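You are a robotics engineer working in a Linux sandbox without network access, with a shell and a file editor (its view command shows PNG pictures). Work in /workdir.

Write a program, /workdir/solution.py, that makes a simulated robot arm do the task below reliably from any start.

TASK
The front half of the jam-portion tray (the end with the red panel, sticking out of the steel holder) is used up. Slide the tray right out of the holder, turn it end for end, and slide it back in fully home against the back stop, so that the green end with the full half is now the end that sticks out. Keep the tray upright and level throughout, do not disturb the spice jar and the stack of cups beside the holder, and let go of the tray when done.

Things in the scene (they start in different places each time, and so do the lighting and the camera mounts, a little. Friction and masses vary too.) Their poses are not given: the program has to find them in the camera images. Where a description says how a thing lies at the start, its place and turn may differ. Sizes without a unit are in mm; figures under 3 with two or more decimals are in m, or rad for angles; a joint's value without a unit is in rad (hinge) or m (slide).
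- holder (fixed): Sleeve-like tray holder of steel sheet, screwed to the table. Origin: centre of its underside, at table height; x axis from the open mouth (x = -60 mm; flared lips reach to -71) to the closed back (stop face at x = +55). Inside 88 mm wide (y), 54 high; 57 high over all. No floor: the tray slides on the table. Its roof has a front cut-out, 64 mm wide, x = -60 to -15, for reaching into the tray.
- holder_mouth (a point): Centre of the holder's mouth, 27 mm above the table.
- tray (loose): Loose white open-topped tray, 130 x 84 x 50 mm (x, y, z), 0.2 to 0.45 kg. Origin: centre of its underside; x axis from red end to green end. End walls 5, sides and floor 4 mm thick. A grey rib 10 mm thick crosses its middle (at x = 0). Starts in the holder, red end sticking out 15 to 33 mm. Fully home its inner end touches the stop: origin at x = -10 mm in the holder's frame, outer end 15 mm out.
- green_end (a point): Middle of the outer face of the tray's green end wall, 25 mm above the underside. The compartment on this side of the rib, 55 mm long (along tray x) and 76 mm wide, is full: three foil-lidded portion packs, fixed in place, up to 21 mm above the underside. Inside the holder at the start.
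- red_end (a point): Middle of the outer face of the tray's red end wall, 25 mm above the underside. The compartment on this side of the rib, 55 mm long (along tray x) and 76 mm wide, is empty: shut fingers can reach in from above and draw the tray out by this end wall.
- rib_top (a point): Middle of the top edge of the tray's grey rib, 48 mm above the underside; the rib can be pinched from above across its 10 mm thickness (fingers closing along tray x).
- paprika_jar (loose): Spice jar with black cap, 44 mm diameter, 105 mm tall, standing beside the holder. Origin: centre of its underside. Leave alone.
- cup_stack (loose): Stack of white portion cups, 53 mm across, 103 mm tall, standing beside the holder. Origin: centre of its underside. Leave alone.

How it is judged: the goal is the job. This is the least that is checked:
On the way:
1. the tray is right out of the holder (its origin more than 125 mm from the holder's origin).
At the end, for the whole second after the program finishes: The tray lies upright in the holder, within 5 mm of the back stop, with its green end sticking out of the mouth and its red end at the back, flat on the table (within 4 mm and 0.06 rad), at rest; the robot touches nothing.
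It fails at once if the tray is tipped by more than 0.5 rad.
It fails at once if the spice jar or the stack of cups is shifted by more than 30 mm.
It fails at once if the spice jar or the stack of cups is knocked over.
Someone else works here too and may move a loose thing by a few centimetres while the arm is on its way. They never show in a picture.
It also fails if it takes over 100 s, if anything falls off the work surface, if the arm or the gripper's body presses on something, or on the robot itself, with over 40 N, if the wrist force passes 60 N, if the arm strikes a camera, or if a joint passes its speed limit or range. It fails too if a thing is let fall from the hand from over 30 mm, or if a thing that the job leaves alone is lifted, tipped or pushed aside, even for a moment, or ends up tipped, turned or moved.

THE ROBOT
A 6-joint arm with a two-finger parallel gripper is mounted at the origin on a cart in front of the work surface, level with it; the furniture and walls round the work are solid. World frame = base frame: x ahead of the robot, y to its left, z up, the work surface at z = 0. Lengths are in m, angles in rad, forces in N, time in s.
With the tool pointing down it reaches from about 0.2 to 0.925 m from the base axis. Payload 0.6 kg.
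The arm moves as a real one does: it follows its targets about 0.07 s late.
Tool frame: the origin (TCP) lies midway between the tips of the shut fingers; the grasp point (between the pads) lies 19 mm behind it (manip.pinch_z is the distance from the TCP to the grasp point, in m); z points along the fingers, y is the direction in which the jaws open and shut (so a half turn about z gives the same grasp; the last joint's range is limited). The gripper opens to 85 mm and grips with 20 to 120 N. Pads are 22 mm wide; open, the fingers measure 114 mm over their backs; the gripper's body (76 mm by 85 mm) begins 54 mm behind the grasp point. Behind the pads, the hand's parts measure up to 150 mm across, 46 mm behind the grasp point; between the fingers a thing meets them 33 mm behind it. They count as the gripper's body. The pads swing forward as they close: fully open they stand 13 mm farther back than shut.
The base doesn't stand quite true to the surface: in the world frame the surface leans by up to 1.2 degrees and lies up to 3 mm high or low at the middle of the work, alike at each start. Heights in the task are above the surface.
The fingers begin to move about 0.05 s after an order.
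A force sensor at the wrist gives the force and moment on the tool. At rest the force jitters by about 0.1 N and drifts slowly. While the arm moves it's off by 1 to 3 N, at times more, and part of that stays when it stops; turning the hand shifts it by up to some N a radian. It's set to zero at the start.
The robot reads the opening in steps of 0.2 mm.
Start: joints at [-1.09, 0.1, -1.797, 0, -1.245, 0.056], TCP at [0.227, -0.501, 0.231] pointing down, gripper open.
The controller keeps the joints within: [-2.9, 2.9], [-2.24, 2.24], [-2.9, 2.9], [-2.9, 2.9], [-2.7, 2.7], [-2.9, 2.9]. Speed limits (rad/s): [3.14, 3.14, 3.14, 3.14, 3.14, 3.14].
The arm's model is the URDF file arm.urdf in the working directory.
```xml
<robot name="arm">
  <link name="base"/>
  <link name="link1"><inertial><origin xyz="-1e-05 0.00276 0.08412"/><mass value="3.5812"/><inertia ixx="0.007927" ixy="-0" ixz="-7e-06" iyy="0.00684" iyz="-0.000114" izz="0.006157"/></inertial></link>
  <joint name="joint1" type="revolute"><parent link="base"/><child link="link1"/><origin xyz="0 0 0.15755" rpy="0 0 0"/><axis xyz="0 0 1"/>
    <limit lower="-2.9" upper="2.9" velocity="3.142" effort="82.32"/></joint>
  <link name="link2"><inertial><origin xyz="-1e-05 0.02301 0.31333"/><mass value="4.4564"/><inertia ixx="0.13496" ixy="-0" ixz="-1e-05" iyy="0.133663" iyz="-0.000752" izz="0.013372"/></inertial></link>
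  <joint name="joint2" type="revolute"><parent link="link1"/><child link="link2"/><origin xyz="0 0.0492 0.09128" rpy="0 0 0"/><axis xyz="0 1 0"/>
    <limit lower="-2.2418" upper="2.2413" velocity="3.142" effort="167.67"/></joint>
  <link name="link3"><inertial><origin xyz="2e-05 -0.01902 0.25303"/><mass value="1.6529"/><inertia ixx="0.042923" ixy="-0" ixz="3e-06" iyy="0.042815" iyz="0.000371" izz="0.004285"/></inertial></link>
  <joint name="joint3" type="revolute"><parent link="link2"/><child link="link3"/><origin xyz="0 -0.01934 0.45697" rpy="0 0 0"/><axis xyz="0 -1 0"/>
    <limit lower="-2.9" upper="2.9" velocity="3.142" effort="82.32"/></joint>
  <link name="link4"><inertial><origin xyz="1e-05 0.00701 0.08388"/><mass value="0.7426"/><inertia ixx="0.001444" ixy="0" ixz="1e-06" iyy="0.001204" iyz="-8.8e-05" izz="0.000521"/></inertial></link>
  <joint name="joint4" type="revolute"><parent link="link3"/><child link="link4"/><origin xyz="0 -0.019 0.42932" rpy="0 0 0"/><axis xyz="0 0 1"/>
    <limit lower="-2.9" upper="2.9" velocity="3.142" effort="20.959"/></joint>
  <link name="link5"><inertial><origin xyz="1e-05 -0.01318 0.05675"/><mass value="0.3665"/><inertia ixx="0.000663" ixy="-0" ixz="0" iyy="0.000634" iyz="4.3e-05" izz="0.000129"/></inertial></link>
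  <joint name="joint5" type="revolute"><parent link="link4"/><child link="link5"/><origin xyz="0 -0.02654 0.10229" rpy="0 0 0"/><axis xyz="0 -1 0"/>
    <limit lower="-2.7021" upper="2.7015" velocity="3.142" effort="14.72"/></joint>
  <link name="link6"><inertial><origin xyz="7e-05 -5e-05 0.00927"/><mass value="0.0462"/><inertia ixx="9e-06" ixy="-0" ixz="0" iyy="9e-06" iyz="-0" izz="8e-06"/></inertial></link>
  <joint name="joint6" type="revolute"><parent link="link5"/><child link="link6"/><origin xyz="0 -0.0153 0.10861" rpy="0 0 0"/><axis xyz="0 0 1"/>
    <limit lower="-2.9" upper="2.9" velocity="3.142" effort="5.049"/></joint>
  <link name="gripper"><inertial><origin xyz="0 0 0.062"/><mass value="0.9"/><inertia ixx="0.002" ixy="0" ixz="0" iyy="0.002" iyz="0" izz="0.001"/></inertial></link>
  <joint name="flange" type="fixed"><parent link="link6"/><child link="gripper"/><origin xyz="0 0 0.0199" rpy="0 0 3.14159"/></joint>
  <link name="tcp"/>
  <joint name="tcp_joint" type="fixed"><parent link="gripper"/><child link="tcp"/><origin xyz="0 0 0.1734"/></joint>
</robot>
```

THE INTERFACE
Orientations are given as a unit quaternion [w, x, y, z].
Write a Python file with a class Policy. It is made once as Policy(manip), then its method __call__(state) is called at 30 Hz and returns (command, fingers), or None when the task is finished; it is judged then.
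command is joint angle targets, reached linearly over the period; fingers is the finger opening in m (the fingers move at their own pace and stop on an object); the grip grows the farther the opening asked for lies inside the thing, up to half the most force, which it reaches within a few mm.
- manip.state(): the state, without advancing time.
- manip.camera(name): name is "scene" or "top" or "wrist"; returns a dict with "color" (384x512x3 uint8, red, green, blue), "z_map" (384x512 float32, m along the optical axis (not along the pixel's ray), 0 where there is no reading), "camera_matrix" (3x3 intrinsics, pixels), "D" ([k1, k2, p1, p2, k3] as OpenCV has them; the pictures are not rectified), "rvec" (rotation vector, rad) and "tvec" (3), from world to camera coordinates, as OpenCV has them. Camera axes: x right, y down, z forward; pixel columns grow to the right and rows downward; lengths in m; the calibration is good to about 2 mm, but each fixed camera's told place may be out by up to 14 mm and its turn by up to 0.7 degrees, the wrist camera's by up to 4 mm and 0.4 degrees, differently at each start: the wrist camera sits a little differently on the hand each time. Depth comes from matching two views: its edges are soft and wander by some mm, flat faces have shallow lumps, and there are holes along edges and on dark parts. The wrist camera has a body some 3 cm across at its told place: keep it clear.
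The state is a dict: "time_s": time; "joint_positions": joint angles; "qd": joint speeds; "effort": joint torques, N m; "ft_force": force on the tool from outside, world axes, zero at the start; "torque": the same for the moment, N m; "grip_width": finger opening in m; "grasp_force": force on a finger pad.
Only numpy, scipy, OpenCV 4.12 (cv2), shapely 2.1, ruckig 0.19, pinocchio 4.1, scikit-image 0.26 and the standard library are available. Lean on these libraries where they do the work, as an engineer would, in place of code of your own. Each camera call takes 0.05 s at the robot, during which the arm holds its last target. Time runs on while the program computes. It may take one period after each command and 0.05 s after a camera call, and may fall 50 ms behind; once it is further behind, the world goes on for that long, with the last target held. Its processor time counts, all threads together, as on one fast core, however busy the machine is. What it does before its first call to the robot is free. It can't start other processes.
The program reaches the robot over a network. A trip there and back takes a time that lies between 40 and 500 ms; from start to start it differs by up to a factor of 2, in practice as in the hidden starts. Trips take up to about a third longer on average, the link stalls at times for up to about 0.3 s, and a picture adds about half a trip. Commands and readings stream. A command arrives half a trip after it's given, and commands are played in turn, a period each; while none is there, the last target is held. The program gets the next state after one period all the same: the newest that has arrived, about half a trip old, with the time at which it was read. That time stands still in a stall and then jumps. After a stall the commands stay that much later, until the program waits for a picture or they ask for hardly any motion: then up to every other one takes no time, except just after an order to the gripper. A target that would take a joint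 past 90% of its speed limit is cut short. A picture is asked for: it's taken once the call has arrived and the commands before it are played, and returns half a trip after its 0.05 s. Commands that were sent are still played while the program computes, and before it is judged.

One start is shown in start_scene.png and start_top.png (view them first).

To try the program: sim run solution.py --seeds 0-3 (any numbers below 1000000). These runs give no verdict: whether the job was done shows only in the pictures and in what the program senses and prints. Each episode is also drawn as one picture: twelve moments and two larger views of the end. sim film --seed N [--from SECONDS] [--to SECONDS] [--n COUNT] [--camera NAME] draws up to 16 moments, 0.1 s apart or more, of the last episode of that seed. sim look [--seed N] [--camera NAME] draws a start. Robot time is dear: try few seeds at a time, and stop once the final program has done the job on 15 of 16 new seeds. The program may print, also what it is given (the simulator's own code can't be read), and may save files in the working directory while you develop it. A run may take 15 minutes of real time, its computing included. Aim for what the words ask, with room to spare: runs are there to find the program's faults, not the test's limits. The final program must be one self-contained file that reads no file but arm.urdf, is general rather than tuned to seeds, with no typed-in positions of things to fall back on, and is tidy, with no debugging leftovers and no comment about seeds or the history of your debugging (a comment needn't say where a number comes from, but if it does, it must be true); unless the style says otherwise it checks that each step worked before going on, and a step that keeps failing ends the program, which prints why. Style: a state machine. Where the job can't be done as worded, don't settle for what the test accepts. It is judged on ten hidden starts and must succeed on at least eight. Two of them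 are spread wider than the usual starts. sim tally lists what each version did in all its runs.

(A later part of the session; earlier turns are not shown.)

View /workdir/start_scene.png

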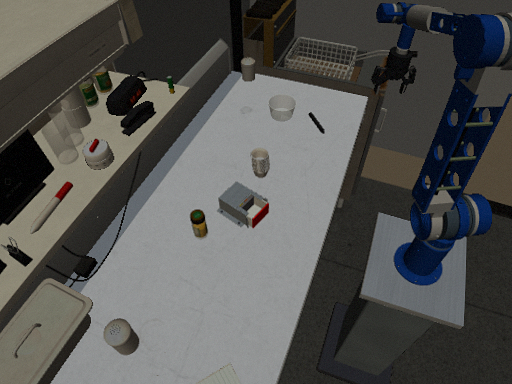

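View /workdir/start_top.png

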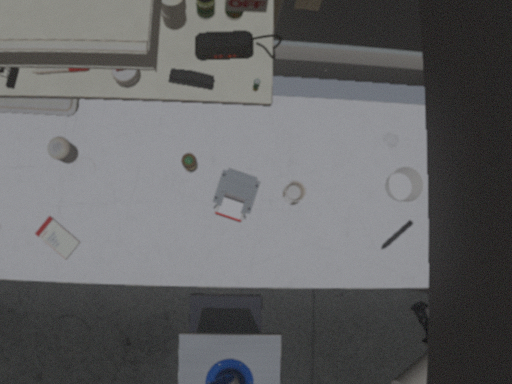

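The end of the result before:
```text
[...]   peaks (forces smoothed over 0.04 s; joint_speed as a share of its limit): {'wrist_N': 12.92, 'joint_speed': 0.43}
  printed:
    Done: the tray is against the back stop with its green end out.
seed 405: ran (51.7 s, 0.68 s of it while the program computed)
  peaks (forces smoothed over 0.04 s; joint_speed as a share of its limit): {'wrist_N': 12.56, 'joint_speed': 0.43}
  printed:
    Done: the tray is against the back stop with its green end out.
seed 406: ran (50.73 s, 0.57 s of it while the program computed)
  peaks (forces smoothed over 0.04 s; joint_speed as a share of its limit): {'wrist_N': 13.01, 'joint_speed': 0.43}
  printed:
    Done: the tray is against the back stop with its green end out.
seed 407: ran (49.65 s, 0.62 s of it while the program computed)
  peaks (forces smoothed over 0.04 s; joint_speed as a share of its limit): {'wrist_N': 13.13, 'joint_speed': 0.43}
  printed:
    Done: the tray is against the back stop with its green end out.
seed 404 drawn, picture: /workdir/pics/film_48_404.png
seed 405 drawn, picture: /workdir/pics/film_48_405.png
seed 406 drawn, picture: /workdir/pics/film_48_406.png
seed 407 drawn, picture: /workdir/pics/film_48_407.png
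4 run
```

```bash
cd /workdir; for r in 408-411 412-415; do sim run solution.py --seeds $r; done | tee dev/final2.txt; python3 - <<'E'
import re,cv2,numpy as np
fs=re.findall(r'/workdir/pics/\S+png',open('dev/final1.txt').read()+open('dev/final2.txt').read())
T=[]
for f in fs:
    i=cv2.imread(f); z=lambda a:cv2.resize(a,(330,270),interpolation=cv2.INTER_CUBIC)
    t=np.hstack([z(i[65:165,85:207]),z(i[515:615,985:1107]),i[700:970,60:390]]); cv2.putText(t,f[-7:-4],(4,22),0,.8,(0,0,255),2); T.append(t)
cv2.imwrite('m.png',np.vstack([np.hstack(T[k:k+2]) for k in range(0,16,2)]))
E
sim tally; md5sum solution.py
```

View /workdir/m.png

```bash
cd /workdir; sed -n 1,300p solution.py; python3 - <<'E'
import re
s=open('solution.py').read()
print([n for n in set(re.findall(r'\b[A-Z_]{3,}\b',s))|set(re.findall(r'def (\w+)',s)) if len(re.findall(r'\b'+n+r'\b',s,re.I))<2])
E
```

```text
seed 408: ran (54.53 s, 0.68 s of it while the program computed)
  peaks (forces smoothed over 0.04 s; joint_speed as a share of its limit): {'wrist_N': 13.64, 'joint_speed': 0.43}
  printed:
    Done: the tray is against the back stop with its green end out.
seed 409: ran (49.73 s, 0.67 s of it while the program computed)
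  peaks (forces smoothed over 0.04 s; joint_speed as a share of its limit): {'wrist_N': 12.97, 'joint_speed': 0.43}
  printed:
    Done: the tray is against the back stop with its green end out.
seed 410: ran (53.84 s, 0.69 s of it while the program computed)
  peaks (forces smoothed over 0.04 s; joint_speed as a share of its limit): {'wrist_N': 14.25, 'joint_speed': 0.43}
  printed:
    Done: the tray is against the back stop with its green end out.
seed 411: ran (54.18 s, 0.74 s of it while the program computed)
  peaks (forces smoothed over 0.04 s; joint_speed as a share of its limit): {'wrist_N': 13.42, 'joint_speed': 0.43}
  printed:
    Done: the tray is against the back stop with its green end out.
seed 408 drawn, picture: /workdir/pics/film_52_408.png
seed 409 drawn, picture: /workdir/pics/film_52_409.png
seed 410 drawn, picture: /workdir/pics/film_52_410.png
seed 411 drawn, picture: /workdir/pics/film_52_411.png
4 run
seed 412: ran (50.33 s, 0.69 s of it while the program computed)
  peaks (forces smoothed over 0.04 s; joint_speed as a share of its limit): {'wrist_N': 12.12, 'joint_speed': 0.43}
  printed:
    Done: the tray is against the back stop with its green end out.
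seed 413: ran (55.79 s, 0.65 s of it while the program computed)
  peaks (forces smoothed over 0.04 s; joint_speed as a share of its limit): {'wrist_N': 13.74, 'joint_speed': 0.43}
  printed:
    Done: the tray is against the back stop with its green end out.
seed 414: ran (52.57 s, 0.68 s of it while the program computed)
  peaks (forces smoothed over 0.04 s; joint_speed as a share of its limit): {'wrist_N': 13.69, 'joint_speed': 0.43}
  printed:
    Done: the tray is against the back stop with its green end out.
seed 415: ran (50.31 s, 0.57 s of it while the program computed)
  peaks (forces smoothed over 0.04 s; joint_speed as a share of its limit): {'wrist_N': 11.75, 'joint_speed': 0.43}
  printed:
    Done: the tray is against the back stop with its green end out.
seed 412 drawn, picture: /workdir/pics/film_56_412.png
seed 413 drawn, picture: /workdir/pics/film_56_413.png
seed 414 drawn, picture: /workdir/pics/film_56_414.png
seed 415 drawn, picture: /workdir/pics/film_56_415.png
4 run
version 1, dev/probe0.py: 2 runs, on seeds 7-8; peak wrist force 0 N, highest fall 0 mm, largest shift of a thing to be left alone 0 mm
version 2, dev/probe1.py: 3 runs, on seeds 5-7; peak wrist force 2 N, highest fall 0 mm, largest shift of a thing to be left alone 0 mm
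version 3, dev/logged.py: 1 runs, on seeds 0; peak wrist force 14 N, highest fall 0 mm, largest shift of a thing to be left alone 0 mm
version 4, dev/logged.py: 4 runs, on seeds 1-3,7; peak wrist force 15 N, highest fall 0 mm, largest shift of a thing to be left alone 0 mm
version 5, dev/faulty.py: 1 runs, on seeds 10; peak wrist force 37 N, highest fall 0 mm, largest shift of a thing to be left alone 0 mm
version 6, solution.py: 8 runs, on seeds 100-107; peak wrist force 15 N, highest fall 0 mm, largest shift of a thing to be left alone 0 mm
version 7, dev/logged.py: 3 runs, on seeds 6,100,206; peak wrist force 13 N, highest fall 0 mm, largest shift of a thing to be left alone 0 mm
version 8, solution.py: 8 runs, on seeds 200-207; peak wrist force 17 N, highest fall 0 mm, largest shift of a thing to be left alone 0 mm
version 9, solution.py: 8 runs, on seeds 300-307; peak wrist force 16 N, highest fall 0 mm, largest shift of a thing to be left alone 0 mm
version 10, dev/logged.py: 1 runs, on seeds 301; peak wrist force 4 N, highest fall 0 mm, largest shift of a thing to be left alone 0 mm
version 11, solution.py as it stands: 17 runs, on seeds 301,400-415; peak wrist force 16 N, highest fall 0 mm, largest shift of a thing to be left alone 0 mm
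b64e50e80fad1850eb208bfa47376c38  solution.py
```

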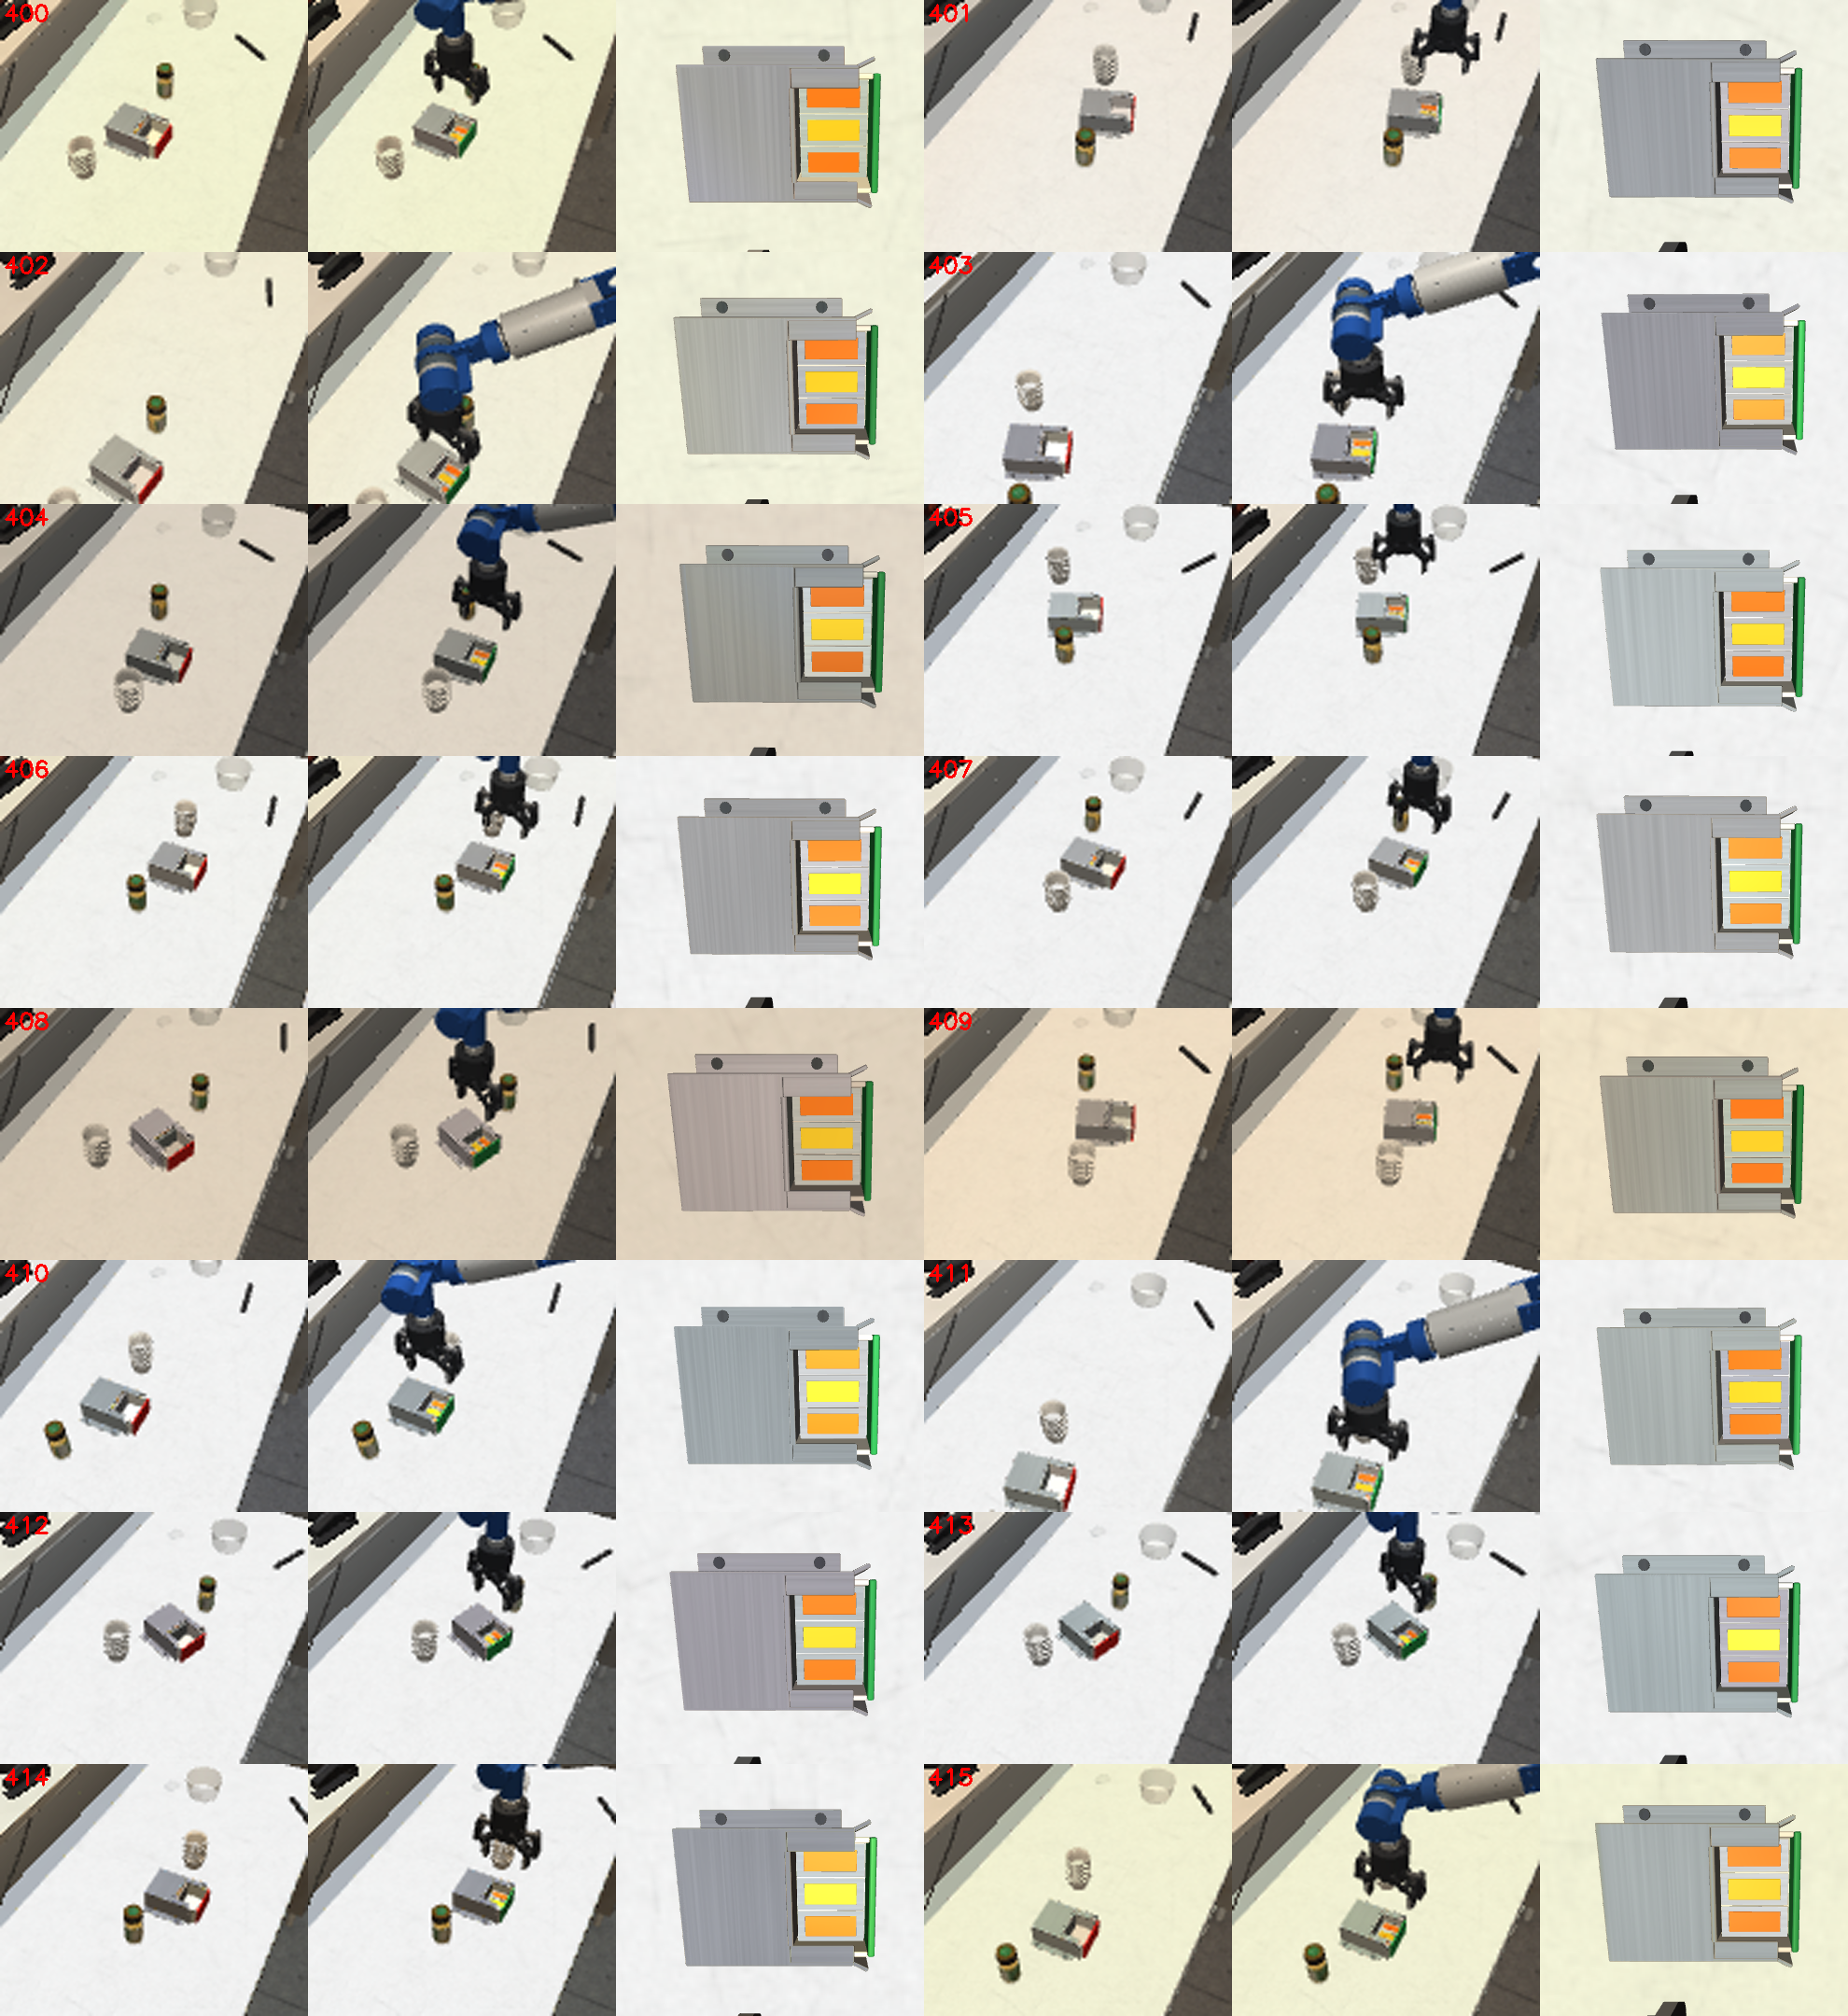

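```text
"""Turn the jam-portion tray end for end in its holder.

The program is a state machine:

    FIND -> MEASURE -> LOOK -+-> DRAW ------------------------------------------+-> LOOK
                             +-> GRASP -> WITHDRAW -> TURN -> INSERT -> RELEASE -+
                             +-> PUSH ------------------------------------------+
                             +-> DONE

LOOK chooses the next step from where it sees the tray, so it is also the check on the step
before it. A state that is entered too often ends the program, which prints why.

Poses are in the holder's frame (x into the holder, z up from the table) unless noted: the
tray's is (x, y, yaw), the hand's (x, y, z, yaw). Units are m, rad, N and s.
"""
from collections import Counter, deque
from enum import Enum, auto

import cv2
import numpy as np
import pinocchio as pin
import ruckig
import shapely
from scipy.optimize import least_squares

PERIOD = 1 / 30
TIME_LIMIT = 96.0
JOINT_LIMITS = np.array([2.9, 2.24, 2.9, 2.9, 2.7, 2.9]) - 0.02

# The holder.
ROOF_Z = 0.057
MOUTH_X = -0.060
LIPS_X = -0.071
HOLDER_BODY = shapely.box(MOUTH_X, -0.047, 0.060, 0.047)
ROOF = HOLDER_BODY - shapely.box(MOUTH_X, -0.032, -0.015, 0.032)
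LIPS = shapely.MultiLineString([[(MOUTH_X, s * 0.046), (LIPS_X, s * 0.052)] for s in (-1, 1)])
# Round the roof and in the front of its cut-out, nothing is as high as the roof.
ROOF_SURROUND = ((shapely.box(MOUTH_X, -0.067, 0.080, 0.067) - HOLDER_BODY)
                 | shapely.box(MOUTH_X, -0.032, -0.035, 0.032))

# The tray.
HALF_LENGTH = 0.065
HALF_WIDTH = 0.042
RIM_Z = 0.050
END_WALL_X = 0.0625
RIB_THICKNESS = 0.010
RIM_LINES = (shapely.box(-END_WALL_X, -0.040, END_WALL_X, 0.040).exterior
             | shapely.LineString([(0, -0.040), (0, 0.040)]))
TURN_RADIUS = np.hypot(HALF_LENGTH, HALF_WIDTH)

# Stations of the tray's origin along the holder's axis.
HOME_X = -0.010
RIB_FREE_X = -0.065
HANDOVER_X = -0.082
GUIDED_X = -0.105
OUTSIDE_X = LIPS_X - HALF_LENGTH - 0.012
TURN_X = LIPS_X - TURN_RADIUS - 0.015
HOME_TOLERANCE = 0.002

# The hand. At either of the two yaws the jaws open along the holder's axis.
HAND_YAWS = (-np.pi / 2, np.pi / 2)
LOOK_X, LOOK_SIDE, LOOK_Z = -0.065, 0.028, 0.190
HOVER_Z = 0.078
WORK_Z = 0.030
SKIM_LIFT = 0.0015
TURN_LIFT = 0.012
FINGER_THICKNESS = 0.0145
HOOK_X = -0.035  # in the tray's frame
OPEN, AJAR, SHUT = 0.085, 0.036, 0.0
GRIP_SETTLING = 0.6

# Speeds, and the changes of wrist force that stop a move.
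FAST, CARRY, SLIDE, GENTLE, CREEP = 0.35, 0.10, 0.040, 0.025, 0.004
YAW_SPEED = 1.4
BLOCKED_FORCE = 14.0
STOP_FORCE = 8.0


class Failure(Exception):
    """The job cannot go on."""


# ---------------------------------------------------------------- geometry

def wrap(angle, period=2 * np.pi):
    return (angle + period / 2) % period - period / 2


def rotation(yaw):
    return np.array([[np.cos(yaw), -np.sin(yaw)], [np.sin(yaw), np.cos(yaw)]])


def to_local(pose, xy):
    return (xy - pose[:2]) @ rotation(pose[2])


def from_local(pose, xy):
    return np.asarray(xy) @ rotation(pose[2]).T + pose[:2]


def planar_frame(pose):
    return pin.SE3(pin.rpy.rpyToMatrix(0.0, 0.0, pose[2]), np.array([pose[0], pose[1], 0.0]))


def distance(shape, xy):
    return shapely.distance(shape, shapely.points(xy))


def green_is_out(tray):
    return np.cos(tray[2]) < 0


# ---------------------------------------------------------------- vision

def morph(mask, operation, size):
    return cv2.morphologyEx(mask.astype(np.uint8), operation, np.ones((size, size), np.uint8)) > 0


class Picture:
    """A colour and depth picture, with the camera's told pose in the world."""

    def __init__(self, shot):
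        self.color = shot["color"]
        self.depth = np.where(shot["z_map"] > 0, shot["z_map"], np.nan)
        rows, columns = np.indices(self.depth.shape, dtype=float)
        pixels = np.dstack([columns, rows])
        rays = cv2.undistortPoints(pixels.reshape(-1, 1, 2), shot["camera_matrix"], shot["D"])
        self.rays = np.dstack([rays.reshape(pixels.shape), np.ones(self.depth.shape)])
        self.pose = pin.SE3(cv2.Rodrigues(shot["rvec"])[0], np.ravel(shot["tvec"])).inverse()

    def points(self, camera):
        """Each pixel's point (NaN without a reading) in the frame where the camera has that pose."""
        return (self.rays * self.depth[..., None]) @ camera.rotation.T + camera.translation

    def at_height(self, camera, mask, height):
        """Where the rays of the masked pixels meet a level plane; free of depth noise."""
        rays = self.rays[mask] @ camera.rotation.T
        return camera.translation[:2] + rays[:, :2] * (height - camera.translation[2]) / rays[:, 2:]


def find_table(picture):
    """A world pose whose xy plane is the work surface, or None."""
    points = picture.points(picture.pose)[::3, ::3].reshape(-1, 3)
    points = points[np.abs(points[:, 2]) < 0.04]
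    if len(points) < 500:
        return None
    design = np.c_[points[:, :2], np.ones(len(points))]
    plane = np.array([0.0, 0.0, np.median(points[:, 2])])
    for _ in range(6):
        misfit = np.abs(design @ plane - points[:, 2])
        near = misfit <= 3 * np.median(misfit)
        plane = np.linalg.lstsq(design[near], points[near, 2], rcond=None)[0]
    return pin.SE3(pin.exp3(np.array([plane[1], -plane[0], 0.0])), np.array([0.0, 0.0, plane[2]]))


def match_shape(xy, votes, shape, surround, cell, angles):
    """Slide and turn a shape over a map of the votes cast at the points xy.

    Return the best planar pose and its score: the votes under the shape less those under its
    surround, per cell of the shape. The angles to try are in degrees.
    """
    half = int(0.11 / cell)
    corner = xy.min(axis=0) - half * cell
    cells = np.round((xy - corner) / cell).astype(int)
    total, count = np.zeros((2, *(cells.max(axis=0) + half + 1)))
    np.add.at(total, tuple(cells.T), votes)
    np.add.at(count, tuple(cells.T), 1.0)
    # A cell without a point of its own takes the votes of its neighbours.
    total, count = (cv2.GaussianBlur(layer, (3, 3), 0.5) for layer in (total, count))
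    grid = np.float32(total / np.maximum(count, 1e-6))

    offsets = (np.indices((2 * half + 1,) * 2) - half) * cell
    inside = shapely.contains_xy(shape, *offsets)
    template = np.float32((1.0 * inside - shapely.contains_xy(surround, *offsets)) / inside.sum())
    matches = []
    for degrees in angles:
        turn = cv2.getRotationMatrix2D((half, half), degrees, 1.0)
        scores = cv2.matchTemplate(grid, cv2.warpAffine(template, turn, template.shape), cv2.TM_CCORR)
        _, score, _, (column, row) = cv2.minMaxLoc(scores)
        matches.append((np.r_[corner + (np.array([row, column]) + half) * cell, np.radians(degrees)], score))
    return max(matches, key=lambda match: match[1])


def match_roof(points):
    """The planar pose at which the roof's shape best fits the points' heights, or None."""
    points = points[(np.abs(points[..., 2]) < 0.15) & (np.hypot(points[..., 0], points[..., 1]) < 1.0)]
    high = np.abs(points[:, 2] - ROOF_Z) < 0.012
    pose, score = match_shape(points[:, :2], 1.0 * high, ROOF, ROOF_SURROUND, 0.004, range(-180, 180, 4))
    return pose if score > 0.55 else None


def fit_roof_outline(picture, camera, guess):
    """Refine the holder's planar pose on the outline of its roof; None if that does not fit."""
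    roof = np.abs(picture.points(camera)[..., 2] - ROOF_Z - 0.001) < 0.004
    roof = morph(morph(roof, cv2.MORPH_CLOSE, 3), cv2.MORPH_OPEN, 7)
    edge = picture.at_height(camera, morph(roof, cv2.MORPH_GRADIENT, 3), ROOF_Z)

    def misfit(unknowns, xy):
        """Signed distance from the outline, less a common inset for the soft depth edges."""
        local = to_local(unknowns, xy)
        side = np.where(shapely.contains_xy(ROOF, *local.T), -1, 1)
        return side * distance(ROOF.exterior, local) + unknowns[3]

    fit = np.r_[guess, 0.0]
    for reach in (0.024, 0.008):
        near = edge[np.abs(misfit(fit, edge)) < reach]
        if len(near) < 300:
            return None
        fit = least_squares(misfit, fit, args=(near,), loss="soft_l1", f_scale=0.0007, x_scale=[1, 1, 15, 1]).x
    return fit[:3] if np.mean(np.abs(misfit(fit, near)) < 0.002) > 0.7 else None


def find_holder(picture, refine):
    """The holder's world pose as this picture has it, or None."""
    table = find_table(picture)
    if table is None:
        return None
    camera = table.actInv(picture.pose)
    pose = match_roof(picture.points(camera))
    if pose is not None and refine:
        pose = fit_roof_outline(picture, camera, pose)
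    return None if pose is None else table * planar_frame(pose)


def find_tray(picture, camera):
    """The tray's pose from the top edges of its walls and rib, or None."""
    heights = picture.points(camera)[..., 2]
    # A ray that gets down to the rim's height either ends there or shows that no rim is there.
    open_view = (heights < RIM_Z + 0.003) & ~morph(heights > ROOF_Z + 0.008, cv2.MORPH_DILATE, 9)
    xy = picture.at_height(camera, open_view, RIM_Z)
    cover = (ROOF | LIPS).buffer(0.003)
    beside_holder = ~shapely.contains_xy(cover, *xy.T)
    xy, heights, colors = (values[beside_holder] for values in (xy, heights[open_view], picture.color[open_view]))
    on_rim = heights > RIM_Z - 0.005
    if on_rim.sum() < 200:
        return None
    # Rim that is seen counts in full; rim that the roof would hide counts for a little.
    lattice = np.mgrid[MOUTH_X:HOME_X + HALF_LENGTH:0.001, -HALF_WIDTH:HALF_WIDTH:0.001].reshape(2, -1).T
    hidden = lattice[shapely.contains_xy(cover, *lattice.T)]
    guess, score = match_shape(np.r_[xy, hidden], np.r_[on_rim, np.full(len(hidden), 0.25)],
                               RIM_LINES.buffer(0.0025), shapely.Polygon(), 0.002, range(-90, 90, 3))
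    if score < 0.25:
        return None

    def misfit(pose, tops):
        return distance(RIM_LINES, to_local(pose, tops))

    rim = xy[on_rim]
    near = rim[misfit(guess, rim) < 0.007]
    if len(near) < 200:
        return None
    fit = least_squares(misfit, guess, args=(near[::1 + len(near) // 1500],),
                        loss="soft_l1", f_scale=0.004, x_scale=[1, 1, 15])
    return tell_ends_apart(fit.x, rim, colors[on_rim] / np.median(colors, axis=0))


def tell_ends_apart(pose, rim, colors):
    """Point a tray pose from the red end to the green; None if its end walls show neither colour."""
    along, across = to_local(pose, rim).T
    on_end = (np.abs(np.abs(along) - END_WALL_X) < 0.003) & (np.abs(across) < HALF_WIDTH)
    if on_end.sum() < 100:
        return None
    red, green, _ = colors[on_end].T
    greener_ahead = np.sum(np.sign(along[on_end]) * (green - red)) / np.sum(green + red)
    if abs(greener_ahead) < 0.04:
        return None
    return pose if greener_ahead > 0 else pose + [0.0, 0.0, np.pi]


def find_obstacles(picture, camera, tray):
    """Ground positions of whatever stands on the table besides the holder and the tray."""
    points = picture.points(camera)
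    heights = points[..., 2]
    # Soft depth edges leave points hanging in mid-air.
    steps = cv2.morphologyEx(cv2.medianBlur(np.nan_to_num(picture.depth).astype(np.float32), 3),
                             cv2.MORPH_GRADIENT, np.ones((3, 3), np.uint8))
    hand = morph(heights > LOOK_Z - 0.02, cv2.MORPH_DILATE, 15)
    solid = (heights > 0.008) & (steps < 0.012) & ~hand
    xy = points[morph(solid, cv2.MORPH_OPEN, 3)][::3, :2]
    tray_outline = shapely.transform(RIM_LINES.envelope, lambda corners: from_local(tray, corners))
    return xy[~shapely.contains_xy((HOLDER_BODY | LIPS | tray_outline).buffer(0.02), *xy.T)]


def turning_spot(obstacles):
    """The place nearest the mouth where the tray can turn clear of the obstacles, or None."""
    spots = [np.array([TURN_X - back, side])
             for back in np.linspace(0, 0.04, 5) for side in np.linspace(-0.04, 0.04, 9)]
    clear = [spot for spot in spots
             if np.all(np.linalg.norm(obstacles - spot, axis=1) > TURN_RADIUS + 0.015)]
    return min(clear, key=lambda spot: np.hypot(spot[0] - TURN_X, spot[1]), default=None)


# ---------------------------------------------------------------- motion

class Arm:
    """Straight moves of the downward-pointing hand. Actions are generators, one step a period."""

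    def __init__(self):
        self.model = pin.buildModelFromUrdf("arm.urdf")
        self.data = self.model.createData()
['TM_CCORR', 'MORPH_CLOSE', '__call__']
```

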